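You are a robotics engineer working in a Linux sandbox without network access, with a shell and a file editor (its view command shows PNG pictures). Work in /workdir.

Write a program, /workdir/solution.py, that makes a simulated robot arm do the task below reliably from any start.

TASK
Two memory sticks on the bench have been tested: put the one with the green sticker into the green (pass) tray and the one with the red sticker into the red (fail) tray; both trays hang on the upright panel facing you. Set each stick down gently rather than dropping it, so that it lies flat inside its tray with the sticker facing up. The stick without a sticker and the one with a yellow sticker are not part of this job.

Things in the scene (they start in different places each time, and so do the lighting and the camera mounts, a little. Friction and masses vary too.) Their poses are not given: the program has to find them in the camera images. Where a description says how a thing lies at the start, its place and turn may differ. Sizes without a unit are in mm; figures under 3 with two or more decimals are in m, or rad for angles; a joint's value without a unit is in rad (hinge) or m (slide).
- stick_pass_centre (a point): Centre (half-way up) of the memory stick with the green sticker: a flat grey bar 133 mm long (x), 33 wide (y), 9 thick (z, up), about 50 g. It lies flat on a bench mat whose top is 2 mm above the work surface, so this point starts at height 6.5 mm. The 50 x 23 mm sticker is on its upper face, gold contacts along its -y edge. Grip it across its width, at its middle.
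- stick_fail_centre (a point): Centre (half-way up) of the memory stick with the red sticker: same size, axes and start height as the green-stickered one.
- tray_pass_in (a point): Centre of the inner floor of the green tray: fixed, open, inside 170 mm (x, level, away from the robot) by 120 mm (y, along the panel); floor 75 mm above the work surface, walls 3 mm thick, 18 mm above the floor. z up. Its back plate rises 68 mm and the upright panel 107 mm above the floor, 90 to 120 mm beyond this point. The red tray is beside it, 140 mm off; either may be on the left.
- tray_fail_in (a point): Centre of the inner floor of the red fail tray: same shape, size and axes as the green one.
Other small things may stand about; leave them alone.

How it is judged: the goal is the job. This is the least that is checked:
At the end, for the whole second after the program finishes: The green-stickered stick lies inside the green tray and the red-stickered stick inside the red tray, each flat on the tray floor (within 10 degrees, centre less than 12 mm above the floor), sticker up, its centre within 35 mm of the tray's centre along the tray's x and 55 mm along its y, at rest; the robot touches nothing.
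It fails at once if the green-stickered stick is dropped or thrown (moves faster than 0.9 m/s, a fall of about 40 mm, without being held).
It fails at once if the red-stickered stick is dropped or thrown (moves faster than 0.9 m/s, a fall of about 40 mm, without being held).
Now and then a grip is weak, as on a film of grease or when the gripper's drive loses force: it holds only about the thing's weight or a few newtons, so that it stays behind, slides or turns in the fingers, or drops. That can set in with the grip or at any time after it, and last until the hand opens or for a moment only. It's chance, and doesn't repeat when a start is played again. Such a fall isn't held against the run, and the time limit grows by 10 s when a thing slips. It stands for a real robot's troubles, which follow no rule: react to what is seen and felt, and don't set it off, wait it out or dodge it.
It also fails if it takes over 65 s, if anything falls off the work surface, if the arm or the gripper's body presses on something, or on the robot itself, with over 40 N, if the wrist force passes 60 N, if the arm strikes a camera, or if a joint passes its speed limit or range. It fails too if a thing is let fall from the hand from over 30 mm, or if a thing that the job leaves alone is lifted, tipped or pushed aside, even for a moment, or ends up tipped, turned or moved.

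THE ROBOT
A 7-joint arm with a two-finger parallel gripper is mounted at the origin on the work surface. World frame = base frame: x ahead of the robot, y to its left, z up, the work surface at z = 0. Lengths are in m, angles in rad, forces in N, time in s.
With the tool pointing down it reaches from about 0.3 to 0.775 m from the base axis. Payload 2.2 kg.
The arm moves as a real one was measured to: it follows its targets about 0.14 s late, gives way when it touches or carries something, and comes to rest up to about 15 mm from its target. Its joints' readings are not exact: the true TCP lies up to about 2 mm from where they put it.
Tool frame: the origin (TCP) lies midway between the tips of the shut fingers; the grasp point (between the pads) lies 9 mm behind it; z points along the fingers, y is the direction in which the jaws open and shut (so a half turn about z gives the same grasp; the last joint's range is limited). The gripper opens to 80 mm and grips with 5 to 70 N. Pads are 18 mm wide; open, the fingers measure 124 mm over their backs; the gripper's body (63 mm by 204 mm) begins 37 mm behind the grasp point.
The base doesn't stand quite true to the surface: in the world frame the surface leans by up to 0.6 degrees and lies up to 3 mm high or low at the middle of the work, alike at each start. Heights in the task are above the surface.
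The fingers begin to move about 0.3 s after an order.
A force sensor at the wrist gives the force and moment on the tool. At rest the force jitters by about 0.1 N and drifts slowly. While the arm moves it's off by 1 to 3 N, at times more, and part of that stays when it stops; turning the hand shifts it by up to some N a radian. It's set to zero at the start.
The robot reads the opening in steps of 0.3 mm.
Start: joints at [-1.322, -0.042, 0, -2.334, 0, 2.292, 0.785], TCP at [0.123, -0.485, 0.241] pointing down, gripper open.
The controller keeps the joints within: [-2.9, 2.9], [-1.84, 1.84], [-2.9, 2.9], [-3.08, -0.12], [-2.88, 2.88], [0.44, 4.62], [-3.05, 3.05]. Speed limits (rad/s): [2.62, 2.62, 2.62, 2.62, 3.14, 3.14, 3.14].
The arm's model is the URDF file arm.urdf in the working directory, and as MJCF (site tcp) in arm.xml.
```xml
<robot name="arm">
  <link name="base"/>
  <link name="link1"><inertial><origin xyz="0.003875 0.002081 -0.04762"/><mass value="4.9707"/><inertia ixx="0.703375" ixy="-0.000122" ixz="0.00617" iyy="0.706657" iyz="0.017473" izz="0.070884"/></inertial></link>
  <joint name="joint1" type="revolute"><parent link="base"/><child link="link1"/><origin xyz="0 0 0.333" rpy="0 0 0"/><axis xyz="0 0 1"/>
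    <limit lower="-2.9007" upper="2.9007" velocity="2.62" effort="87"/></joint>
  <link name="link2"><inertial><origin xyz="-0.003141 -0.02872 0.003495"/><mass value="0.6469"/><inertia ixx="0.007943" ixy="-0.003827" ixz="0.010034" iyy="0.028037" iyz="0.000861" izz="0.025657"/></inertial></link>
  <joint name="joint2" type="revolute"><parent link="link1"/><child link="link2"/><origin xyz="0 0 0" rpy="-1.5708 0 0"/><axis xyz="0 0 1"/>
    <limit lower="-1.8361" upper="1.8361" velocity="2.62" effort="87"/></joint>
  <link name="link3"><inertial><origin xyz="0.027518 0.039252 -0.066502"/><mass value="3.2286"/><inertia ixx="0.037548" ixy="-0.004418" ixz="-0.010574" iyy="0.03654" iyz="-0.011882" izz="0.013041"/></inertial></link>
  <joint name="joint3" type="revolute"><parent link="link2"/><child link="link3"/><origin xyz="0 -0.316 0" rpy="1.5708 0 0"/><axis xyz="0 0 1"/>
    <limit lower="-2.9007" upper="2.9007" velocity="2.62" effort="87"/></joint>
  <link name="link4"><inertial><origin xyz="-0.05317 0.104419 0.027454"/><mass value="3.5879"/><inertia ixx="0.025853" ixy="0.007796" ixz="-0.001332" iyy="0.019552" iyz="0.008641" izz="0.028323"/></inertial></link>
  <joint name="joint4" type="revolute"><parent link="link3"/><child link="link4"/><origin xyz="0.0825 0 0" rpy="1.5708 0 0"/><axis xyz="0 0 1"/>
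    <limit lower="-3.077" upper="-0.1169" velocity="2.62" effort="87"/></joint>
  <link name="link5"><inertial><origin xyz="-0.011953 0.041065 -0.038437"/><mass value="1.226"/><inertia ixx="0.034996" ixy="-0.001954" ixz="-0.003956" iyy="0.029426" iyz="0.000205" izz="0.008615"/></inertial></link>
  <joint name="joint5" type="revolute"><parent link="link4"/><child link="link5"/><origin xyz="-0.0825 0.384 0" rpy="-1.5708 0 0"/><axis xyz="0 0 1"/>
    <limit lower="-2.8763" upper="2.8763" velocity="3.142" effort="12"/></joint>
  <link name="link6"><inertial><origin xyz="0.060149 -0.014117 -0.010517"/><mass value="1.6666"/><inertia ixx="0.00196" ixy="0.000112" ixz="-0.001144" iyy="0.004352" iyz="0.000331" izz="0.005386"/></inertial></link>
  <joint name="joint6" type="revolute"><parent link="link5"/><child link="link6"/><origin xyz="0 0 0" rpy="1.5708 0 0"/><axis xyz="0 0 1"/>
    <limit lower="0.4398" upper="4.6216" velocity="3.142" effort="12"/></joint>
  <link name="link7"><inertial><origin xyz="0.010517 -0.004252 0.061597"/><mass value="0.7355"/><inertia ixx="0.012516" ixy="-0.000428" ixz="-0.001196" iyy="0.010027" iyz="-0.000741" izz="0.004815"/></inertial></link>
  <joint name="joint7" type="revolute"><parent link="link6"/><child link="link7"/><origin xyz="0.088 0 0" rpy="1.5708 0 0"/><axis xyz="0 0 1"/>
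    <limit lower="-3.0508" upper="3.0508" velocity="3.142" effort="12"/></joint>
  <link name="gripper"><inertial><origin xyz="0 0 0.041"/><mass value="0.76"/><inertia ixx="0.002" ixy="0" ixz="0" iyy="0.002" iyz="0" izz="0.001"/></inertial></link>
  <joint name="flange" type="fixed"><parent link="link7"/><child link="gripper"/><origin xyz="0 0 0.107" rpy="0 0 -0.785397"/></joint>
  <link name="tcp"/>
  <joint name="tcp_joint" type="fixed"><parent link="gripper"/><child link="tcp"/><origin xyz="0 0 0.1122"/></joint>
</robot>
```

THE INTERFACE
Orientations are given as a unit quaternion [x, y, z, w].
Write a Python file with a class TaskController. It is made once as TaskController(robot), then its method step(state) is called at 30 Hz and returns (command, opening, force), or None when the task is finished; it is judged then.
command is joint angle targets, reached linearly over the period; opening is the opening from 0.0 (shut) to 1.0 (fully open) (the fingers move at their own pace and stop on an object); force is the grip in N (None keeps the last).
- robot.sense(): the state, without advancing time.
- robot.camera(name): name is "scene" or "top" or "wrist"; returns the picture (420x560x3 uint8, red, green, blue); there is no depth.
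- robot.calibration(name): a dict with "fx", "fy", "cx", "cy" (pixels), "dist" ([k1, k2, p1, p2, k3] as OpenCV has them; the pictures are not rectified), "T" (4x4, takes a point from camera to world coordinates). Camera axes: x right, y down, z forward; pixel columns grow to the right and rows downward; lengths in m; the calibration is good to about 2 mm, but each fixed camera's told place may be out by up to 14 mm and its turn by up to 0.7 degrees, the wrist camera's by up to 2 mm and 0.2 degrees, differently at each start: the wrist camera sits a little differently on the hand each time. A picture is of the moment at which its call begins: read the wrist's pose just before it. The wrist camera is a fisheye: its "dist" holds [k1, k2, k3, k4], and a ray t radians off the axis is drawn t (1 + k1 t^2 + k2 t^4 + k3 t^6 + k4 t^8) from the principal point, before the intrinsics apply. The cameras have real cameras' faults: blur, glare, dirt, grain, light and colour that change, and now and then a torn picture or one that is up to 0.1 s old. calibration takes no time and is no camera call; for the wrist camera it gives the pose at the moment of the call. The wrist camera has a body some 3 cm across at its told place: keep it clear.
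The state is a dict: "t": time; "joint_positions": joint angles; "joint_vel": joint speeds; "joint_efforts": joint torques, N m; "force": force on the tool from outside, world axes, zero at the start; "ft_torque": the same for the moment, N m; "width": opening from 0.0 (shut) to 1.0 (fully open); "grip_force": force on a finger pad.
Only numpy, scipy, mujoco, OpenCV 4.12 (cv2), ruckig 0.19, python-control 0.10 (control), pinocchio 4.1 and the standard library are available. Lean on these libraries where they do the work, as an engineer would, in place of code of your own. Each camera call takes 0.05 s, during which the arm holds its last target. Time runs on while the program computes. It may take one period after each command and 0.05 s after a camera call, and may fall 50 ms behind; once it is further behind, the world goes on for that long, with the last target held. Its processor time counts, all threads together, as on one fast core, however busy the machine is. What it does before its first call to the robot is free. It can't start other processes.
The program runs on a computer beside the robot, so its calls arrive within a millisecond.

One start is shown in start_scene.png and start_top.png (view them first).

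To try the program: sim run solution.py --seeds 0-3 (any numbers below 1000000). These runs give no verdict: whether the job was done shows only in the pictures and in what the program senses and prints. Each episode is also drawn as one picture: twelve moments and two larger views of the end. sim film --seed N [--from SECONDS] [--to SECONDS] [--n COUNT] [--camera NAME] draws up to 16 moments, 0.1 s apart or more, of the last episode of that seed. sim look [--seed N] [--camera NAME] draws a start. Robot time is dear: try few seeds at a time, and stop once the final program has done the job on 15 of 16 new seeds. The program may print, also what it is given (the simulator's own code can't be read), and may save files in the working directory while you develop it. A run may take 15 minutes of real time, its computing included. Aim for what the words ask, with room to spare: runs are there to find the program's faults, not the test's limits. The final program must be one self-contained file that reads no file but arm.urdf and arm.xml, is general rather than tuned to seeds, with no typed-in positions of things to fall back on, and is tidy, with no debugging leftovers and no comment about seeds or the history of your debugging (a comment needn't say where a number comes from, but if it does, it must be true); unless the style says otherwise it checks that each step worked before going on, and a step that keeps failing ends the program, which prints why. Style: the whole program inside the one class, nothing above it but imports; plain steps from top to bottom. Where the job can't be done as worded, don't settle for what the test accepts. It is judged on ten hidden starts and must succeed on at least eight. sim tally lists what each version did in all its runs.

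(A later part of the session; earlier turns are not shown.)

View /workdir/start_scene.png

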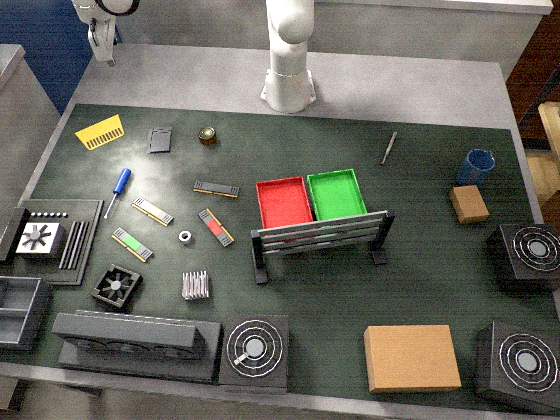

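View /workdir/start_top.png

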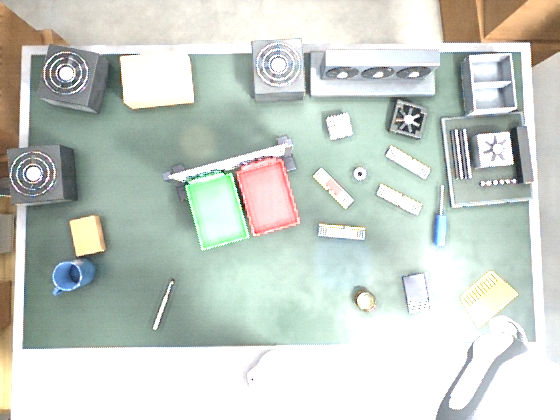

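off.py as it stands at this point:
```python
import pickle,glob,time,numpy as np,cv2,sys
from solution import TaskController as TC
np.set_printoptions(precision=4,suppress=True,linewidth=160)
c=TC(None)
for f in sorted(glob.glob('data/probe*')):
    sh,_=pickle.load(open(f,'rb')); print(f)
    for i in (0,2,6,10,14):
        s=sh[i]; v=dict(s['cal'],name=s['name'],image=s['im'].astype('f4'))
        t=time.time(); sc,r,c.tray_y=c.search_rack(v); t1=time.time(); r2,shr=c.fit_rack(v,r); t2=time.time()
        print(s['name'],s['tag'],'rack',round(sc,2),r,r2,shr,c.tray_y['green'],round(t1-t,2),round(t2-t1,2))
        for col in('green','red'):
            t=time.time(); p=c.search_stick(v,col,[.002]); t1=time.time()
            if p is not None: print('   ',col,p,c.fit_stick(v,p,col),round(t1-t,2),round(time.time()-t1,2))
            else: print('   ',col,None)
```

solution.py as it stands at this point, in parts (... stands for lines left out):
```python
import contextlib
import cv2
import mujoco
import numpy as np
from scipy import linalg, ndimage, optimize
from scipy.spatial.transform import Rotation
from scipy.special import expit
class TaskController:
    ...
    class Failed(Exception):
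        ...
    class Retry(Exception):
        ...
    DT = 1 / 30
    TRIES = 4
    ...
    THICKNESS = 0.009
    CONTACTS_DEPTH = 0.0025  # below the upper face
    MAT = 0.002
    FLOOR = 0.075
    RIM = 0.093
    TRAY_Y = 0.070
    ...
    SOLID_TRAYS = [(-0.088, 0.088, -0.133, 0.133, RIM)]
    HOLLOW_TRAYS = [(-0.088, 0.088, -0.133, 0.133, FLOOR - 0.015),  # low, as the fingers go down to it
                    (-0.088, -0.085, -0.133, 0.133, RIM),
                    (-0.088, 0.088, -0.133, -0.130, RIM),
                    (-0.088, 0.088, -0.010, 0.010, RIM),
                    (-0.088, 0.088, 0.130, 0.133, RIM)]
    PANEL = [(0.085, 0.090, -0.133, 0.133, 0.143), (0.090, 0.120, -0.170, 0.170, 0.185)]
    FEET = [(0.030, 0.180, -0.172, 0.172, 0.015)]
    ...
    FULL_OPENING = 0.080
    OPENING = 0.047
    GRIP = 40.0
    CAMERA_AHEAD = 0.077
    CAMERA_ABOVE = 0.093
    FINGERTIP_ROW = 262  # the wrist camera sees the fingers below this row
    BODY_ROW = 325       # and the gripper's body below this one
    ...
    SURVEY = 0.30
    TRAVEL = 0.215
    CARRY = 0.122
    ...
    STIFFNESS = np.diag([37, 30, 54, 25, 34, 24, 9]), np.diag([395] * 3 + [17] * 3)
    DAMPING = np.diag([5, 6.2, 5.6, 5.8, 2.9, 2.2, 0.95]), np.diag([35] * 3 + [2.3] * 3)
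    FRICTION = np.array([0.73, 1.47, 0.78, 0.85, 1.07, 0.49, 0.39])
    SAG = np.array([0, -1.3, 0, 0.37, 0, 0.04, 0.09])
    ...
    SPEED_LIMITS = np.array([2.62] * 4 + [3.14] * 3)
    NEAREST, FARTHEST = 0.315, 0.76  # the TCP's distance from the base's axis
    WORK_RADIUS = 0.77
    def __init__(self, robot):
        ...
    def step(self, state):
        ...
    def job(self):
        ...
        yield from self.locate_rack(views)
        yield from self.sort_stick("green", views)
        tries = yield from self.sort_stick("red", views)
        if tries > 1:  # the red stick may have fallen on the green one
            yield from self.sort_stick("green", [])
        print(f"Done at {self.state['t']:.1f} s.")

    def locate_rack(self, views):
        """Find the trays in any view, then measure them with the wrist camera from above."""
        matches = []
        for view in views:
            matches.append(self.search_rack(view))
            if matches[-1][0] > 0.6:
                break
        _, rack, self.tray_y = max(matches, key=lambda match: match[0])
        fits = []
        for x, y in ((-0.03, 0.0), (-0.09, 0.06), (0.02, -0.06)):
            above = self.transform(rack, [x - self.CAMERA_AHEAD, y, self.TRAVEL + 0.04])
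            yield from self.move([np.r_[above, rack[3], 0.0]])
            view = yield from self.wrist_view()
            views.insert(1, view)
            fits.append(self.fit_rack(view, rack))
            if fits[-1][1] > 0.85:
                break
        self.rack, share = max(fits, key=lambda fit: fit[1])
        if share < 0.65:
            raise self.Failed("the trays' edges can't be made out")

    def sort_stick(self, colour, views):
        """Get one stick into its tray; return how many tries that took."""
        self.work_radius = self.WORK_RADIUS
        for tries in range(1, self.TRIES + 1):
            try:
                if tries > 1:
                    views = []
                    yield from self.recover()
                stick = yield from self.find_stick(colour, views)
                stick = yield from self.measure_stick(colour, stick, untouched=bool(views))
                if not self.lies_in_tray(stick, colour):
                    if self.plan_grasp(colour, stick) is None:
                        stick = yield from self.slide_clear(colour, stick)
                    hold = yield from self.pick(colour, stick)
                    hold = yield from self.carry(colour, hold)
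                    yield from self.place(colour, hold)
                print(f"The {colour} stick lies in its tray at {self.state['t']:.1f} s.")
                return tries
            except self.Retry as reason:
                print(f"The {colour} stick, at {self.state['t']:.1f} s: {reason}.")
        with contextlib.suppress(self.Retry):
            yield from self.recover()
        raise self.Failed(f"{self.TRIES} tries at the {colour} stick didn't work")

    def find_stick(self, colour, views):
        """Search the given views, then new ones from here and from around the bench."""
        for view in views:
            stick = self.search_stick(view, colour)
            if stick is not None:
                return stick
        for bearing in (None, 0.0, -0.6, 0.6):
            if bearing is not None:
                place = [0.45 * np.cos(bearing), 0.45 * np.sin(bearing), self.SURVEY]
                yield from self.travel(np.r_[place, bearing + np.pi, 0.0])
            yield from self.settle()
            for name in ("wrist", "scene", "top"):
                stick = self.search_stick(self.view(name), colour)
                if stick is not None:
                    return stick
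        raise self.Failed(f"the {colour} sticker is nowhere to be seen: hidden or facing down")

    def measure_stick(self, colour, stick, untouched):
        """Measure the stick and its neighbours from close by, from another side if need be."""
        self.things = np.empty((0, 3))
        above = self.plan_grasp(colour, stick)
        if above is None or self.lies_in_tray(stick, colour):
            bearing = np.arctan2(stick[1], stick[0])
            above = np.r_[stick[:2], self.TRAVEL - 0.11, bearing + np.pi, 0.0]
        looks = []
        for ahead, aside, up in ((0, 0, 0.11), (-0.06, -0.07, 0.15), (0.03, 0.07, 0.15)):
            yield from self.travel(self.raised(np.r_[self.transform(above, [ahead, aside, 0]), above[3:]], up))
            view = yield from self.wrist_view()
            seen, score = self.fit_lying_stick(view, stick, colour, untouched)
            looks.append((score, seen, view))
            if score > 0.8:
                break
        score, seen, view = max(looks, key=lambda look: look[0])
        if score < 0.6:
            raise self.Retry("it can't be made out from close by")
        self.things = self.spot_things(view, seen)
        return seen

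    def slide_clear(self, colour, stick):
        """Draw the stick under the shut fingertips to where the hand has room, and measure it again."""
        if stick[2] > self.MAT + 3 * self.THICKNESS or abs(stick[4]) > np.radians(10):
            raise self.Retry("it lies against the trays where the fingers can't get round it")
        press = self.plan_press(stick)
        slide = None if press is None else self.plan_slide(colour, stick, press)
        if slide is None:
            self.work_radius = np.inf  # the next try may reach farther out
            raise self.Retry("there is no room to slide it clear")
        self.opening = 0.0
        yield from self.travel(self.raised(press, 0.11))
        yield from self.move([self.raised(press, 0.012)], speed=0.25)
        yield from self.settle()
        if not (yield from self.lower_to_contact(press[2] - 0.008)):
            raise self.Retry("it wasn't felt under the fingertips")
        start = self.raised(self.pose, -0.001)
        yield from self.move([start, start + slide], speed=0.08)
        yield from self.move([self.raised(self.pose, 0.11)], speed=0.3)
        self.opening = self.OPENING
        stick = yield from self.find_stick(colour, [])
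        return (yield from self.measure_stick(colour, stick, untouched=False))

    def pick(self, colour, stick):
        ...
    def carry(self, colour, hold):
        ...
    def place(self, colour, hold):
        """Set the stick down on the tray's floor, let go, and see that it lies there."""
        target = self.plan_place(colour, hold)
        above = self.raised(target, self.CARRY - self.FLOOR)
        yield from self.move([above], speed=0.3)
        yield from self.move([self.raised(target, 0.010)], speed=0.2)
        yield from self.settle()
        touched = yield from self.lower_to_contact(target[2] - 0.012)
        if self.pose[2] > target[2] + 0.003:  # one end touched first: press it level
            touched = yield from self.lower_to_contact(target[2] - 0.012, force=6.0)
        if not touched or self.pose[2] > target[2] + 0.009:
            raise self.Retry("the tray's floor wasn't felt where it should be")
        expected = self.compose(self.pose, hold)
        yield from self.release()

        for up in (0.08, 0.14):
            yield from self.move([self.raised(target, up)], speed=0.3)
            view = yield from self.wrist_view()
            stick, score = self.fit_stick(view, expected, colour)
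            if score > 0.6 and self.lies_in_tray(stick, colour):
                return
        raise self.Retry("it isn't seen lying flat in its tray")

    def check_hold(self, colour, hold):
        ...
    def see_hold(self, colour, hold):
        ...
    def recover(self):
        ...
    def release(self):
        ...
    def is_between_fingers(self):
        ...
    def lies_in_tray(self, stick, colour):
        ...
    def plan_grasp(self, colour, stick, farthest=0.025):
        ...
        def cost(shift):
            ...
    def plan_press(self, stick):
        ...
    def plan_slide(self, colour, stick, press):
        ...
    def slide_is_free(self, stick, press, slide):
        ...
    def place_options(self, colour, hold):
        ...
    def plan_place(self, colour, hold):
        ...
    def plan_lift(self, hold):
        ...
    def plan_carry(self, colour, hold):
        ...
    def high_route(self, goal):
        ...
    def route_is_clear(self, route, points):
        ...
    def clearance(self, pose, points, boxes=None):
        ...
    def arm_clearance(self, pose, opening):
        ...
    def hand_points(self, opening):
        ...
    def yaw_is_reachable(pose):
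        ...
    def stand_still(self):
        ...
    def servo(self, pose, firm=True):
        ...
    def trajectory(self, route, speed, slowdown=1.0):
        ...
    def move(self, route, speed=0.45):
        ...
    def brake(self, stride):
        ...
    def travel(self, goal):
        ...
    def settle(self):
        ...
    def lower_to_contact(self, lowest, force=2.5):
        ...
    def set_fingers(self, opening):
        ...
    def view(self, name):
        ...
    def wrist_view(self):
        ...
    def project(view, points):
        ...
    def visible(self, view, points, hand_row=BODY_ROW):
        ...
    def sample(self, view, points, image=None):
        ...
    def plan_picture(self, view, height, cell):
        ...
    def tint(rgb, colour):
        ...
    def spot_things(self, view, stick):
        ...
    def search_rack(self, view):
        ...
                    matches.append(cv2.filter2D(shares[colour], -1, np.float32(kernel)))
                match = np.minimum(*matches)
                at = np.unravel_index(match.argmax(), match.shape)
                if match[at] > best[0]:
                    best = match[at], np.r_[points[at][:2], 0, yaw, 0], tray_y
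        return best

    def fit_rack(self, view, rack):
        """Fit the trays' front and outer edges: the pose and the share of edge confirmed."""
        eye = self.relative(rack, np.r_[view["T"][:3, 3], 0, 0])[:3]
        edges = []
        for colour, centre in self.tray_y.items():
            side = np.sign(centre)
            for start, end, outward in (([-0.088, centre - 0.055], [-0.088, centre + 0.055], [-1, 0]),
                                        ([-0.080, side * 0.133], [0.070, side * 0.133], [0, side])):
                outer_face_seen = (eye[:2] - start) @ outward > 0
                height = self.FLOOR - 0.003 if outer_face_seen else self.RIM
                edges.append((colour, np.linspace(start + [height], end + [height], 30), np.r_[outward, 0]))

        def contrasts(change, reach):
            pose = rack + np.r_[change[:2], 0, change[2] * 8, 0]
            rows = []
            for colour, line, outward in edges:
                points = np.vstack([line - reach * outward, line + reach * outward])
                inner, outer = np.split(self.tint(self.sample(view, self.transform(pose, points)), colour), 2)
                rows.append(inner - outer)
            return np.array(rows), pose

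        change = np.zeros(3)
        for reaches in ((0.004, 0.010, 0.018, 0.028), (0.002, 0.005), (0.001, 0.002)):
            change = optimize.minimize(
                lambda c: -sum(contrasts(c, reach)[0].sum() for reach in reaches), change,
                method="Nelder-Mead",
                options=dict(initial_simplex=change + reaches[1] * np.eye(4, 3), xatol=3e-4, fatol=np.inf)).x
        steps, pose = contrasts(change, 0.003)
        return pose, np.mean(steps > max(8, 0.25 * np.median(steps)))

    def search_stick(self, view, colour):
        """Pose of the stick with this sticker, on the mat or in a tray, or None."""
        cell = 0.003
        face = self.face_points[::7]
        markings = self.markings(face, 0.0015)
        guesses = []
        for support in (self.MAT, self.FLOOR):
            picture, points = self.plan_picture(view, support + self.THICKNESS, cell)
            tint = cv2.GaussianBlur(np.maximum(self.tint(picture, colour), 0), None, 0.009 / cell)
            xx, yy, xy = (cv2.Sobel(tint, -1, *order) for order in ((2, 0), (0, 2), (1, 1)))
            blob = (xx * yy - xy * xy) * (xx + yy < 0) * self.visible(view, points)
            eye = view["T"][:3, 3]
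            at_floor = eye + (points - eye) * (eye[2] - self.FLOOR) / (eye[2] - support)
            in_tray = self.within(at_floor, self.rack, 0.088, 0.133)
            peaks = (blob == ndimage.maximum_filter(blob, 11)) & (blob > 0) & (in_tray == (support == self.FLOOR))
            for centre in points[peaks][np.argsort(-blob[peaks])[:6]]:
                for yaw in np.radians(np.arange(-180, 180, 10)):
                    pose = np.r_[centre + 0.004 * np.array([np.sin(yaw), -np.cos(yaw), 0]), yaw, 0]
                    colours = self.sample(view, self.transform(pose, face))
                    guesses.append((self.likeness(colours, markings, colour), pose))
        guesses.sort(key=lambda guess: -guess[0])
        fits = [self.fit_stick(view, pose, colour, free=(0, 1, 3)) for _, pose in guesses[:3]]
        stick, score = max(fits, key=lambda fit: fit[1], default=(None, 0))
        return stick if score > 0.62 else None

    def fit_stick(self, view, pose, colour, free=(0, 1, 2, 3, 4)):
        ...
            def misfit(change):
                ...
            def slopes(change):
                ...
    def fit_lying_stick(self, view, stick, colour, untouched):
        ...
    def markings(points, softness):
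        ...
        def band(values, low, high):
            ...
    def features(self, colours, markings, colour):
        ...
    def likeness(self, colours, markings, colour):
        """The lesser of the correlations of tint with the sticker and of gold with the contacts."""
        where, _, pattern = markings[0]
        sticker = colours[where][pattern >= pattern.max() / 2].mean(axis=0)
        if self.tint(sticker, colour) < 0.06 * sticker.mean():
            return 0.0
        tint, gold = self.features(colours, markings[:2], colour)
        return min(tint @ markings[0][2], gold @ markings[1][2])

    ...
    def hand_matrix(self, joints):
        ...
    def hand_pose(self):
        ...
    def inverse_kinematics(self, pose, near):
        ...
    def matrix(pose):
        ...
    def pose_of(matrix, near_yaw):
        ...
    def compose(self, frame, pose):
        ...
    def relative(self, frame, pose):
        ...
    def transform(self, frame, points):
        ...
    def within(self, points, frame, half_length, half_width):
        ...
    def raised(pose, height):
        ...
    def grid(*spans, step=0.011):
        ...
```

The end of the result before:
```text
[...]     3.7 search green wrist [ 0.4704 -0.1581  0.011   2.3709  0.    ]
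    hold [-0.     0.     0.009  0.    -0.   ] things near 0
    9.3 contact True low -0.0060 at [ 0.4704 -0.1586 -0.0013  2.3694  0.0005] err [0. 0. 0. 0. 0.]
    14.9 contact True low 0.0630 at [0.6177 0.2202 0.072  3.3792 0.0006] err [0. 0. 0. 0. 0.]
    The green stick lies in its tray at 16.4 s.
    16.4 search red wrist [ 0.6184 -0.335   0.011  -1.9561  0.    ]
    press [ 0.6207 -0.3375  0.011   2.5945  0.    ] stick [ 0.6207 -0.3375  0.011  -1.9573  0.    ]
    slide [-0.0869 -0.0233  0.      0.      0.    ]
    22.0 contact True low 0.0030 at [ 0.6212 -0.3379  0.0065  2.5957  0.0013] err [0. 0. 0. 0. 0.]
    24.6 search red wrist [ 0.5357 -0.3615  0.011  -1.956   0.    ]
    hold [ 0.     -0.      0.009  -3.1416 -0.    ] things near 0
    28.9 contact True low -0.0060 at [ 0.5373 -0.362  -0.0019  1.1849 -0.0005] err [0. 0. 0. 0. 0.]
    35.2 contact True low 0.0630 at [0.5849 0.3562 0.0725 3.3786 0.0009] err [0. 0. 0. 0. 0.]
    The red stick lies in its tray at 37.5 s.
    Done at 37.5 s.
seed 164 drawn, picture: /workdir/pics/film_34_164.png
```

```bash
cd /workdir; sim run solution.py --seeds 5000-5007 | tee f1.txt | grep -vE "printed|drawn"
```

```text
seed 5000: ran (30.72 s, 1.16 s of it while the program computed)
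  peaks (forces smoothed over 0.04 s; joint_speed as a share of its limit): {'wrist_N': 10.21, 'joint_speed': 0.53}
    The green stick lies in its tray at 17.4 s.
    The red stick lies in its tray at 29.3 s.
    Done at 29.3 s.
seed 5001: stopped at 65.00 s: out of time (65.0 s, 1.78 s of it while the program computed)
  peaks (forces smoothed over 0.04 s; joint_speed as a share of its limit): {'wrist_N': 10.43, 'joint_speed': 0.7}
    The green stick lies in its tray at 25.6 s.
    The red stick, at 36.0 s: it has moved in the fingers.
    The red stick, at 48.5 s: it has moved in the fingers.
    The red stick, at 62.5 s: it has moved in the fingers.
seed 5002: ran (32.61 s, 1.11 s of it while the program computed)
  peaks (forces smoothed over 0.04 s; joint_speed as a share of its limit): {'wrist_N': 11.27, 'joint_speed': 0.7}
    The green stick lies in its tray at 17.9 s.
    The red stick lies in its tray at 31.2 s.
    Done at 31.2 s.
seed 5003: ran (33.37 s, 0.97 s of it while the program computed)
  peaks (forces smoothed over 0.04 s; joint_speed as a share of its limit): {'wrist_N': 7.35, 'joint_speed': 0.7}
    The green stick lies in its tray at 18.4 s.
    The red stick lies in its tray at 31.9 s.
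    Done at 31.9 s.
seed 5004: ran (31.37 s, 0.94 s of it while the program computed)
  peaks (forces smoothed over 0.04 s; joint_speed as a share of its limit): {'wrist_N': 8.06, 'joint_speed': 0.63}
    The green stick lies in its tray at 17.4 s.
    The red stick lies in its tray at 29.9 s.
    Done at 29.9 s.
seed 5005: ran (30.22 s, 0.89 s of it while the program computed)
  peaks (forces smoothed over 0.04 s; joint_speed as a share of its limit): {'wrist_N': 9.51, 'joint_speed': 0.59}
    The green stick lies in its tray at 16.3 s.
    The red stick lies in its tray at 28.8 s.
    Done at 28.8 s.
seed 5006: ran (27.28 s, 2.28 s of it while the program computed)
  peaks (forces smoothed over 0.04 s; joint_speed as a share of its limit): {'wrist_N': 2.18, 'joint_speed': 0.7}
    The green stick, at 10.1 s: it can't be made out from close by.
    The green stick, at 15.0 s: it can't be made out from close by.
    The green stick, at 19.8 s: it can't be made out from close by.
    The green stick, at 24.8 s: it can't be made out from close by.
    Stopped at 26.0 s: 4 tries at the green stick didn't work
seed 5007: ran (26.26 s, 1.82 s of it while the program computed)
  peaks (forces smoothed over 0.04 s; joint_speed as a share of its limit): {'wrist_N': 2.95, 'joint_speed': 0.64}
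    The green stick, at 9.5 s: it can't be made out from close by.
    The green stick, at 13.8 s: it can't be made out from close by.
    The green stick, at 19.5 s: it can't be made out from close by.
    The green stick, at 24.3 s: it can't be made out from close by.
    Stopped at 25.0 s: 4 tries at the green stick didn't work
8 run
```

```bash
cd /workdir; cat > cut.txt <<'E'

Dev=TaskController
class TaskController(Dev):
    def recover(s):
        raise s.Failed('cut short for diagnosis')
        yield
E
cat solution.py wrap.txt cut.txt > dev.py; for s in 5001 5006 5007; do sim run dev.py --seeds $s; done | grep -vE "fingers [0-9]|^1 run|printed"; python3 - <<'E'
import pickle,glob,cv2,numpy as np
rows=[]
for f in sorted(glob.glob('data/run*'))[-3:]:
    log,v,fits=pickle.load(open(f,'rb')); rows.append(np.hstack([x['image'] for x in v[-3:]]))
cv2.imwrite('h.png',np.vstack(rows)[...,::-1])
E
```

View /workdir/h.png

```text
seed 5001: ran (36.88 s, 1.08 s of it while the program computed)
  peaks (forces smoothed over 0.04 s; joint_speed as a share of its limit): {'wrist_N': 10.34, 'joint_speed': 0.7}
    3.6 rack [0.461  0.237  0.     0.2793 0.    ] (array([0.458 , 0.2469, 0.    , 0.3393, 0.    ]), np.float64(1.0)) {'green': -0.07, 'red': 0.07}
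    3.6 search green wrist [ 0.5799 -0.3621  0.011  -2.8834  0.    ]
    7.5 fit green [ 0.5799 -0.3621  0.011  -2.8834  0.    ] -> [ 0.5823 -0.3639  0.011  -2.889   0.    ] 0.90
    press [ 0.5823 -0.3639  0.011   2.6955  0.    ] stick [ 0.5823 -0.3639  0.011  -2.889   0.    ]
    slide [-0.0104  0.0386  0.      0.      0.    ]
    10.3 contact True low 0.0030 at [ 0.583  -0.3639  0.0067  2.6959  0.0012] err [0. 0. 0. 0. 0.]
    11.9 search green wrist [ 0.5726 -0.3266  0.011  -2.885   0.    ]
    15.3 fit green [ 0.5726 -0.3266  0.011  -2.885   0.    ] -> [ 0.574  -0.3279  0.0072 -2.8835 -0.0393] 0.91
    15.3 fit green [ 0.574  -0.3279  0.011  -2.8835  0.    ] -> [ 0.5749 -0.3281  0.011  -2.8869  0.    ] 0.91
    hold [ 0.      0.      0.009  -3.1416 -0.    ] things near 0
    17.4 contact True low -0.0060 at [ 0.5751 -0.3279 -0.0021  0.2558 -0.0001] err [0. 0. 0. 0. 0.]
    19.0 fit green [ 0.      0.      0.009  -3.1416 -0.    ] -> [-0.0019  0.0001  0.009  -3.1341 -0.0101] 0.87
    21.5 fit green [ 0.      0.      0.009  -3.1416  0.    ] -> [-0.0027  0.0002  0.009  -3.1119 -0.0632] 0.88
    23.9 contact True low 0.0630 at [0.4813 0.1809 0.0726 3.4801 0.0011] err [0. 0. 0. 0. 0.]
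    25.4 fit green [ 0.4813  0.1809  0.0816  0.3385 -0.0011] -> [ 0.4829  0.1819  0.0835  0.3371 -0.0022] 0.90
    The green stick lies in its tray at 25.4 s.
    25.4 search red wrist None
    25.4 search red wrist [ 0.4466 -0.3799  0.011  -1.8244  0.    ]
    28.6 fit red [ 0.4466 -0.3799  0.011  -1.8244  0.    ] -> [ 0.4542 -0.3901  0.011  -1.8586  0.    ] 0.00
    29.6 fit red [ 0.4466 -0.3799  0.011  -1.8244  0.    ] -> [ 0.4556 -0.3907  0.011  -1.8582  0.    ] 0.93
    hold [ 0.     -0.      0.009  -3.1416 -0.    ] things near 12
    32.3 contact True low -0.0060 at [ 0.4556 -0.3908 -0.0016  1.2834  0.0002] err [0. 0. 0. 0. 0.]
    33.9 fit red [ 0.     -0.      0.009  -3.1416 -0.    ] -> [-0.0033  0.0003  0.009  -3.051  -0.2858] 0.68
    34.8 fit red [ 0.     -0.      0.009  -3.1416 -0.    ] -> [-0.001   0.0001  0.009  -3.1142 -0.0707] 0.00
    The red stick, at 35.6 s: it has moved in the fingers.
    Stopped at 35.6 s: cut short for diagnosis
seed 5001 drawn, picture: /workdir/pics/film_43_5001.png
seed 5006: ran (10.92 s, 0.87 s of it while the program computed)
  peaks (forces smoothed over 0.04 s; joint_speed as a share of its limit): {'wrist_N': 2.18, 'joint_speed': 0.7}
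    3.7 rack [0.605  0.246  0.     0.2793 0.    ] (array([0.615 , 0.2534, 0.    , 0.3097, 0.    ]), np.float64(0.9916666666666667)) {'green': -0.07, 'red': 0.07}
    3.7 search green wrist None
    3.7 search green wrist None
    3.7 search green scene [ 0.4095 -0.3658  0.011  -1.6204  0.    ]
    7.3 fit green [ 0.4095 -0.3658  0.011  -1.6204  0.    ] -> [ 0.4275 -0.3808  0.011  -1.5273  0.    ] 0.00
    8.3 fit green [ 0.4095 -0.3658  0.011  -1.6204  0.    ] -> [ 0.4172 -0.3801  0.011  -1.63    0.    ] 0.00
    9.5 fit green [ 0.4095 -0.3658  0.011  -1.6204  0.    ] -> [ 0.4197 -0.3805  0.011  -1.6289  0.    ] 0.00
    The green stick, at 9.5 s: it can't be made out from close by.
    Stopped at 9.5 s: cut short for diagnosis
seed 5006 drawn, picture: /workdir/pics/film_44_5006.png
seed 5007: ran (10.99 s, 0.84 s of it while the program computed)
  peaks (forces smoothed over 0.04 s; joint_speed as a share of its limit): {'wrist_N': 2.3, 'joint_speed': 0.64}
    3.4 rack [0.488  0.075  0.     0.4189 0.    ] (array([0.5149, 0.0743, 0.    , 0.3222, 0.    ]), np.float64(0.975)) {'green': 0.07, 'red': -0.07}
    3.4 search green wrist None
    3.4 search green wrist None
    3.4 search green scene [0.4278 0.0708 0.084  0.3296 0.    ]
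    7.4 fit green [0.4278 0.0708 0.011  0.3296 0.    ] -> [0.4464 0.0734 0.011  0.5695 0.    ] 0.09
    8.4 fit green [0.4278 0.0708 0.011  0.3296 0.    ] -> [0.417  0.0767 0.011  0.4465 0.    ] 0.04
    9.5 fit green [0.4278 0.0708 0.011  0.3296 0.    ] -> [0.448  0.0724 0.011  0.4288 0.    ] 0.35
    The green stick, at 9.5 s: it can't be made out from close by.
    Stopped at 9.5 s: cut short for diagnosis
seed 5007 drawn, picture: /workdir/pics/film_45_5007.png
```

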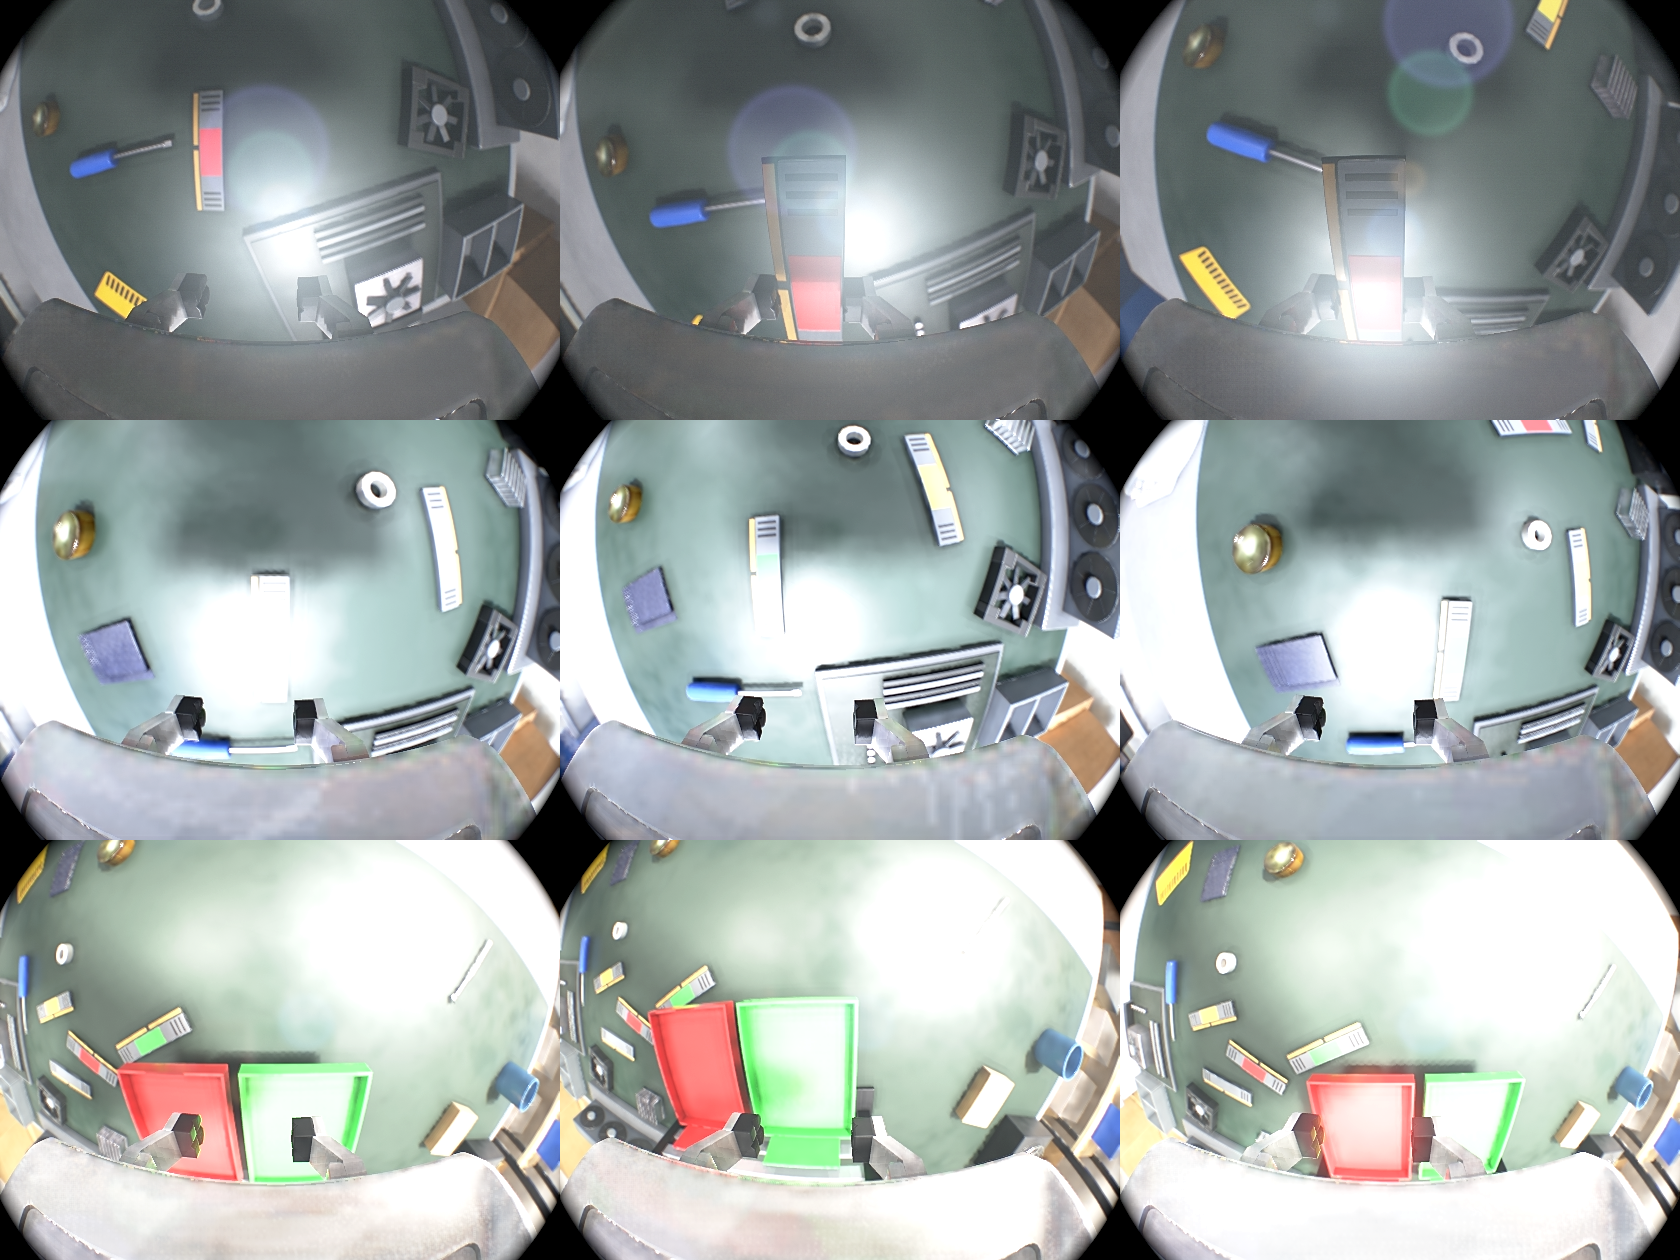

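```bash
cd /workdir; cat > o5.py <<'E'
import pickle,glob,cv2,numpy as np,sys
from solution import TaskController as TC
np.set_printoptions(precision=3,suppress=True,linewidth=200)
class D(TC):
    def likeness(s,colours,markings,colour):
        r=super().likeness(colours,markings,colour)
        s.last=np.array([f@m[2] for f,m in zip(s.features(colours,markings,colour),markings)]); return r
    def fit_stick(s,*a,**k):
        r=super().fit_stick(*a,**k); s.all.append((r[1],r[0],s.last)); return r
ims=[]
for f in sorted(glob.glob('data/run*'))[-3:]:
    log,V,fits=pickle.load(open(f,'rb')); V=[dict(v,image=v['image'].astype('f4')) for v in V]; c=D(None)
    _,r,c.tray_y=c.search_rack(V[3]); c.rack=c.fit_rack(V[3],r)[0]; print(f,c.rack); ims.append(np.hstack([V[i]['image'] for i in (0,2,3)]))
    for v in V[:7]:
        for col in('green','red'):
            c.all=[]; c.search_stick(v,col); b=max(c.all,key=lambda a:a[0]); print('  ',v['name'],round(v['t'],1),col,round(b[0],2),b[1],b[2])
cv2.imwrite('h.png',np.vstack(ims)[...,::-1].astype('u1'))
E
python3 o5.py
```

View /workdir/h.png

```text
data/run_1799223916921.pkl [0.458 0.247 0.    0.34  0.   ]
   scene 0.0 green 0.76 [ 0.586 -0.378  0.011 -2.883  0.   ] [0.957 0.758 0.62 ]
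   scene 0.0 red 0.81 [ 0.457 -0.405  0.011 -1.844  0.   ] [0.916 0.808 0.729]
   top 0.0 green 0.28 [ 0.386  0.199  0.084 -1.302  0.   ] [ 0.43   0.281 -0.073]
   top 0.0 red 0.59 [ 0.348  0.319  0.084 -1.236  0.   ] [ 0.591  0.623 -0.131]
   wrist 2.1 green 0.83 [ 0.58  -0.362  0.011 -2.883  0.   ] [0.891 0.83  0.664]
   wrist 2.1 red 0.51 [0.511 0.286 0.084 0.345 0.   ] [0.515 0.736 0.131]
   wrist 3.6 green 0.56 [ 0.575 -0.352  0.011 -2.864  0.   ] [0.975 0.563 0.252]
   wrist 3.6 red 0.78 [ 0.447 -0.38   0.011 -1.824  0.   ] [ 0.941  0.781 -0.302]
   wrist 7.5 green 0.9 [ 0.582 -0.364  0.011 -2.889  0.   ] [0.922 0.902 0.775]
   wrist 7.5 red 0.9 [ 0.455 -0.389  0.011 -1.859  0.   ] [0.936 0.897 0.686]
   wrist 11.9 green 0.86 [ 0.573 -0.327  0.011 -2.885  0.   ] [0.917 0.858 0.718]
   wrist 11.9 red 0.0 [ 0.454 -0.397  0.011 -2.92   0.   ] [ 0.46   0.009 -0.016]
   wrist 15.3 green 0.91 [ 0.575 -0.328  0.011 -2.887  0.   ] [0.973 0.908 0.738]
   wrist 15.3 red 0.71 [ 0.457 -0.389  0.011 -1.854  0.   ] [0.714 0.764 0.612]
data/run_1799223952803.pkl [0.615 0.253 0.    0.31  0.   ]
   scene 0.0 green 0.74 [ 0.409 -0.366  0.011 -1.62   0.   ] [0.974 0.744 0.709]
   scene 0.0 red 0.8 [ 0.532 -0.064  0.011 -2.778  0.   ] [0.939 0.799 0.624]
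   top 0.0 green 0.6 [ 0.683  0.266  0.084 -2.788  0.   ] [0.636 0.597 0.162]
   top 0.0 red 0.54 [0.664 0.29  0.084 0.357 0.   ] [0.629 0.543 0.024]
   wrist 2.1 green 0.54 [ 0.568  0.23   0.084 -2.851  0.   ] [0.537 0.635 0.378]
   wrist 2.1 red 0.7 [ 0.536 -0.074  0.011 -2.786  0.   ] [0.938 0.702 0.744]
   wrist 3.7 green 0.33 [0.815 0.163 0.011 1.587 0.   ] [0.753 0.331 0.304]
   wrist 3.7 red 0.47 [0.739 0.381 0.011 1.882 0.   ] [0.467 0.674 0.106]
   wrist 7.3 green 0.23 [ 0.754 -0.103  0.011  0.574  0.   ] [ 0.628  0.234 -0.046]
   wrist 7.3 red 0.0 [ 0.742 -0.4    0.011 -3.267  0.   ] [ 0.569  0.055 -0.067]
   wrist 8.3 green 0.0 [ 0.417 -0.362  0.011 -3.336  0.   ] [ 0.286  0.024 -0.079]
   wrist 8.3 red 0.0 [ 0.351 -0.545  0.011 -3.021  0.   ] [0.385 0.187 0.201]
   wrist 9.5 green 0.0 [ 0.19  -0.229  0.011 -3.308  0.   ] [0.176 0.084 0.195]
   wrist 9.5 red 0.11 [ 0.555 -0.076  0.011  1.147  0.   ] [ 0.816  0.106 -0.142]
data/run_1799223991122.pkl [0.583 0.098 0.    0.348 0.   ]
   scene 0.0 green 0.64 [0.377 0.069 0.011 0.33  0.   ] [0.64  0.678 0.058]
   scene 0.0 red 0.8 [ 0.525 -0.203  0.011 -1.837  0.   ] [0.981 0.796 0.564]
   top 0.0 green 0.6 [ 0.458 -0.092  0.011 -0.841  0.   ] [0.867 0.596 0.204]
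   top 0.0 red 0.73 [ 0.533 -0.207  0.011 -1.825  0.   ] [0.877 0.728 0.59 ]
   wrist 2.1 green 0.54 [0.583 0.119 0.084 0.311 0.   ] [0.554 0.542 0.169]
   wrist 2.1 red 0.57 [0.634 0.085 0.084 1.925 0.   ] [0.566 0.726 0.074]
   wrist 3.4 green 0.3 [0.55  0.212 0.084 1.902 0.   ] [0.366 0.297 0.013]
   wrist 3.4 red 0.86 [ 0.539 -0.199  0.011 -1.838  0.   ] [0.968 0.859 0.743]
   wrist 7.4 green 0.89 [ 0.466 -0.087  0.011 -0.845  0.   ] [0.982 0.89  0.798]
   wrist 7.4 red 0.8 [ 0.539 -0.205  0.011 -1.835  0.   ] [0.949 0.802 0.617]
   wrist 8.4 green 0.68 [ 0.466 -0.086  0.011 -0.838  0.   ] [0.678 0.818 0.529]
   wrist 8.4 red 0.68 [ 0.538 -0.21   0.011 -1.837  0.   ] [ 0.731  0.677 -0.068]
   wrist 9.5 green 0.72 [ 0.465 -0.089  0.011 -0.809  0.   ] [0.756 0.724 0.681]
   wrist 9.5 red 0.77 [ 0.541 -0.206  0.011 -1.837  0.   ] [0.954 0.771 0.777]
```

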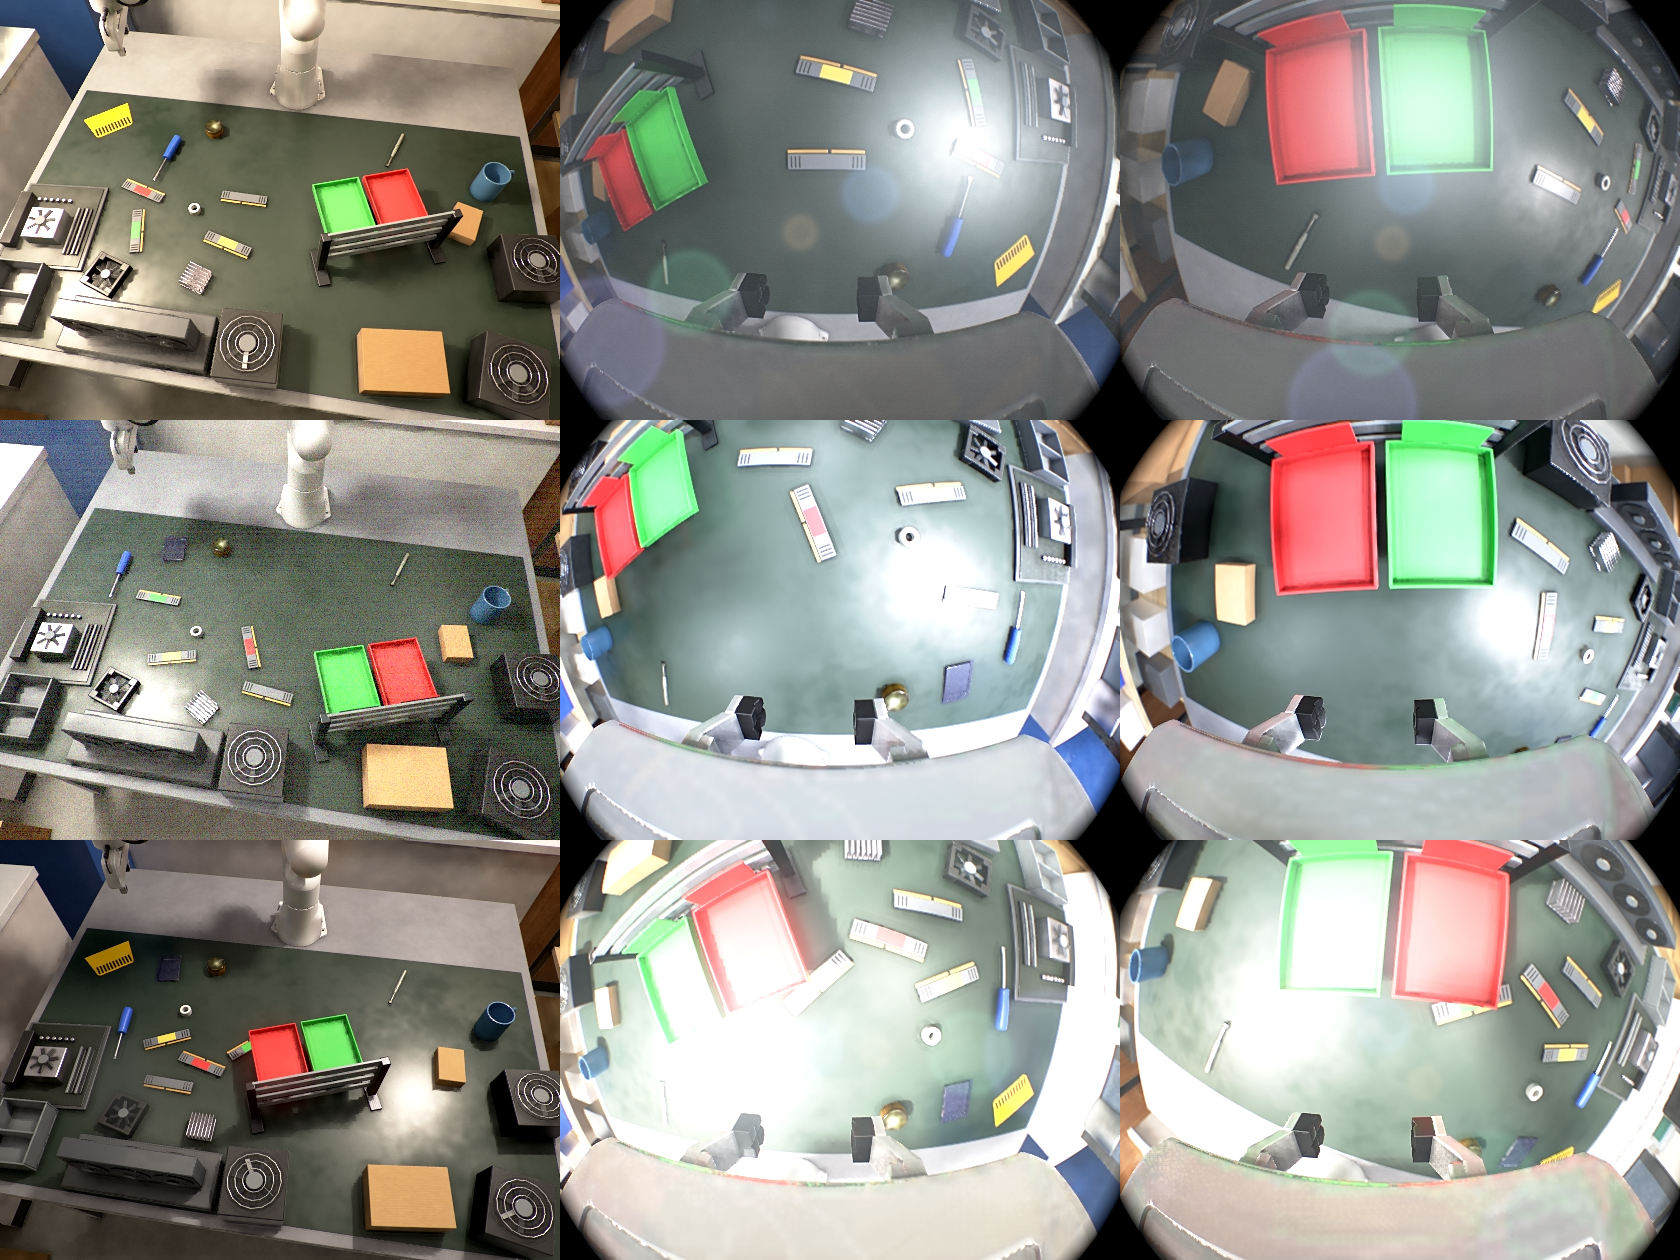

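```bash
cd /workdir; cat > e15.py <<'E'
exec(open('ed.py').read())
rep("    TRIES = 4\n","    TRIES = 4\n    FAIR, GOOD = 0.66, 0.84  # likeness of a picture to a stick\n")
block('    def locate_rack','    def sort_stick','''    def locate_rack(self, views):
        """Find the trays in any view, then measure them with the wrist camera from above."""
        matches = []
        for view in views:
            matches.append(self.search_rack(view))
            if matches[-1][0] > 0.7:
                break
        matches.sort(key=lambda match: -match[0])
        rack, share = matches[0][1], 0.0
        for x, y in ((-0.03, 0.0), (-0.12, 0.10), (0.02, -0.10)):
            above = self.transform(rack, [x - self.CAMERA_AHEAD, y, self.TRAVEL + 0.04])
            yield from self.move([np.r_[above, rack[3], 0.0]])
            view = yield from self.wrist_view()
            views.insert(1, view)
            for _, guess, tray_y in matches:
                fit = self.fit_rack(view, guess, tray_y)
                if fit[1] > share:
                    (self.rack, share), self.tray_y = fit, tray_y
                if share > 0.85:
                    return
        if share < 0.65:
            raise self.Failed("the trays' edges can't be made out")

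''')
rep("def fit_rack(self, view, rack):","def fit_rack(self, view, rack, tray_y):")
rep('''        edges = []
        for colour, centre in self.tray_y.items():''','''        edges = []
        for colour, centre in tray_y.items():''')
block('    def find_stick','    def slide_clear','''    def find_stick(self, colour, views):
        """Search the given views, then new ones from here and from around the bench."""
        stick = self.search_views(views, colour)
        for bearing in (None, 0.0, -0.6, 0.6):
            if stick is not None:
                break
            if bearing is not None:
                place = [0.42 * np.cos(bearing), 0.42 * np.sin(bearing), self.SURVEY]
                yield from self.travel(np.r_[place, bearing + np.pi, 0.0])
            yield from self.settle()
            stick = self.search_views(map(self.view, ("wrist", "scene", "top")), colour)
        if stick is None:
            raise self.Failed(f"the {colour} sticker is nowhere to be seen: hidden or facing down")
        return stick

    def measure_stick(self, colour, stick, untouched):
        """Measure the stick and its neighbours from close by, or from other sides if glare hides it."""
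        self.things = np.empty((0, 3))
        looks = []
        for ahead, aside in ((0, 0), (-0.17, 0), (-0.08, 0.2), (-0.08, -0.2)):
            grasp = None if self.lies_in_tray(stick, colour) else self.plan_grasp(colour, stick)
            if grasp is not None and not looks:
                yield from self.travel(self.raised(grasp, 0.11))
            else:
                yaw = np.arctan2(stick[1], stick[0]) + np.pi if grasp is None else grasp[3]
                place = self.transform(np.r_[stick[:2], self.TRAVEL, yaw, 0], [ahead, aside, 0])
                yield from self.travel(np.r_[place, yaw, 0])
            view = yield from self.wrist_view()
            seen, score = self.fit_lying_stick(view, stick, colour, untouched)
            if score < self.FAIR:  # the guess may have been too far out
                found = self.search_views([view], colour)
                if found is not None and np.linalg.norm((found - stick)[:2]) < 0.04:
                    seen, score = self.fit_lying_stick(view, found, colour, untouched)
                stick = stick if found is None else found
            looks.append((score, seen, view))
            if score > self.GOOD or sum(look[0] > self.FAIR for look in looks) == 2:
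                break
        score, seen, view = max(looks, key=lambda look: look[0])
        if score < self.FAIR:
            raise self.Retry("it can't be made out from close by")
        self.things = self.spot_things(view, seen)
        return seen

''')
block('        for up in (0.08, 0.14):','    def recover','''        for up in (0.08, 0.16):
            yield from self.move([self.raised(target, up)], speed=0.3)
            view = yield from self.wrist_view()
            stick, score = self.fit_lying_stick(view, expected, colour, untouched=False)
            if score > self.FAIR and self.lies_in_tray(stick, colour):
                return
        if score > self.FAIR or not self.is_washed_out(view, expected):
            raise self.Retry("it isn't seen lying flat in its tray")
        print(f"Glare hides the {colour} stick; it was felt to rest on the tray's floor.")

    def check_hold(self, colour, hold):
        """Look at the stick in the hand, and return the hold, corrected if it has slid a little.

        If glare leaves the picture unclear, the fingers' width is trusted.
        """
        view = yield from self.wrist_view()
        view["T"] = np.linalg.inv(view["hand"]) @ view["T"]
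        seen, score = self.fit_stick(view, hold, colour, free=(0, 1, 3))
        if score < self.GOOD:
            for turn in (-0.7, -0.3, 0.3, 0.7):
                turned, turned_score = self.fit_stick(view, hold + [0, 0, 0, 0, turn], colour, free=(0, 1, 3, 4))
                if turned_score > max(self.GOOD, score + 0.08) and abs(turned[4] - hold[4]) > 0.2:
                    raise self.Retry("it has turned in the fingers")
            return hold
        slid = seen[0] - hold[0]
        if abs(slid) > 0.015:
            raise self.Retry("it has slid in the fingers")
        return hold + [slid * (abs(slid) > 0.005), 0, 0, 0, 0]

''')
rep('''    def search_stick(self, view, colour):
        """Pose of the stick with this sticker, on the mat or in a tray, or None."""''','''    def search_views(self, views, colour):
        """Pose of the stick in the first view that shows it well, else in the best one; or None."""
        best, best_score = None, self.FAIR
        for view in views:
            stick, score = self.search_stick(view, colour)
            if score > best_score:
                best, best_score = stick, score
            if score > 0.78:
                break
        return best

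    def search_stick(self, view, colour):
        """Best match for the stick with this sticker, on the mat or in a tray: pose and likeness."""''')
rep('''        stick, score = max(fits, key=lambda fit: fit[1], default=(None, 0))
        return stick if score > 0.62 else None
''','''        return max(fits, key=lambda fit: fit[1], default=(None, 0.0))
''')
rep("The lesser of the correlations of tint with the sticker and of gold with the contacts.","Weighted correlation with the sticker, the contacts and the grooves; zero for wrong colours.")
rep('''        tint, gold = self.features(colours, markings[:2], colour)
        return min(tint @ markings[0][2], gold @ markings[1][2])
''','''        features = self.features(colours, markings, colour)
        tint, gold, grooves = (seen @ marking[2] for seen, marking in zip(features, markings))
        return (0.55 * tint + 0.3 * gold + 0.15 * grooves) * (gold > 0.2)

    def is_washed_out(self, view, stick):
        colours = self.sample(view, self.transform(stick, self.face_points))
        return np.mean(colours.min(axis=1) > 200) > 0.15
''')
save()
E
python3 e15.py; python3 - <<'E'
s=open('wrap.txt').read()
s=s.replace("def fit_rack(s,v,r):","def fit_rack(s,v,r,ty):").replace("fit_rack(v,r);","fit_rack(v,r,ty);").replace("{s.tray_y}\")","{ty}\")")
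open('wrap.txt','w').write(s)
E
cat > o6.py <<'E'
# in-hand check on every recorded in-hand view: as it is, and with the nominal hold wrongly pitched or shifted
import pickle,glob,numpy as np,collections
from solution import TaskController as TC
from multiprocessing import Pool
np.set_printoptions(precision=2,suppress=True,linewidth=200)
def one(f):
    c=TC(None); out=[]
    for v,p,(r,s) in pickle.load(open(f,'rb'))[2]:
        if abs(p[0])>.1: continue
        v=dict(v,image=v['image'].astype('f4'),hand=np.eye(4)); p=np.array([p[0] if abs(p[0])>.01 else 0,0,.009,np.pi*round(p[3]/np.pi),0])
        S=[c.fit_stick(v,p,k,(0,1,3))[1] for k in('green','red')]; col=('green','red')[int(S[1]>S[0])]; row=[max(S)]
        for dp in (0,.15,-.15,.3,-.3,.6,-.6):
            def wv():
                return dict(v,T=c.matrix([0,0,0,0,dp])@v['T'])
                yield
            c.wrist_view=wv
            try: next(c.check_hold(col,p))
            except StopIteration: row.append(0)
            except TC.Retry: row.append(1)
        out.append(row)
    return out
with Pool(4) as P: R=np.array(sum(P.map(one,sorted(glob.glob('data/run*'))),[]))
print(len(R),'score pct',np.percentile(R[:,0],[0,5,10,25,50]),'alarm rate at 0,+-.15,+-.3,+-.6',R[:,1:].mean(0))
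E
OMP_NUM_THREADS=1 python3 o6.py
cat > o7.py <<'E'
# search on every recorded survey view, against the close-up result of the same run
import pickle,glob,numpy as np
from solution import TaskController as TC
from multiprocessing import Pool
def one(f):
    c=TC(None); log,V,fits=pickle.load(open(f,'rb')); V=[dict(v,image=v['image'].astype('f4')) for v in V[:4]]
    if len(V)<4: return []
    m=max((c.search_rack(v) for v in V[:3]),key=lambda m:m[0]); c.tray_y=m[2]; c.rack,sh=c.fit_rack(V[3],m[1],m[2]); out=[]
    for col in('green','red'):
        R=[c.search_stick(v,col) for v in V]; b=max(R,key=lambda r:r[1])
        for v,(p,s) in zip(V,R): out.append((v['name'],s,p is not None and np.linalg.norm((p-b[0])[:2])<.04,b[1],sh))
    return out
with Pool(4) as P: R=sum(P.map(one,sorted(glob.glob('data/run*'))),[])
for n in('scene','top','wrist'):
    print(n,'agree',np.percentile([r[1] for r in R if r[0]==n and r[2]],[0,10,50]).round(2),'others',np.sort([r[1] for r in R if r[0]==n and not r[2]])[-6:].round(2))
print('best',np.sort([r[3] for r in R])[::4][:6].round(2),'rack share',np.sort([r[4] for r in R])[::8][:5].round(2))
E
OMP_NUM_THREADS=1 python3 o7.py
```

```text
114 score pct [0.   0.74 0.83 0.89 0.93] alarm rate at 0,+-.15,+-.3,+-.6 [0.   0.35 0.01 0.89 0.03 0.86 0.9 ]
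scene agree [0.78 0.81 0.88] others [0.49 0.49 0.55 0.58 0.58]
top agree [0.58 0.63 0.74] others [0.49 0.49 0.51 0.54 0.54 0.55]
wrist agree [0.41 0.73 0.88] others [0.41 0.48 0.5  0.52 0.53 0.54]
best [0.69 0.85 0.85 0.85 0.87 0.88] rack share [0.82 0.84 0.94 0.95 0.96]
```

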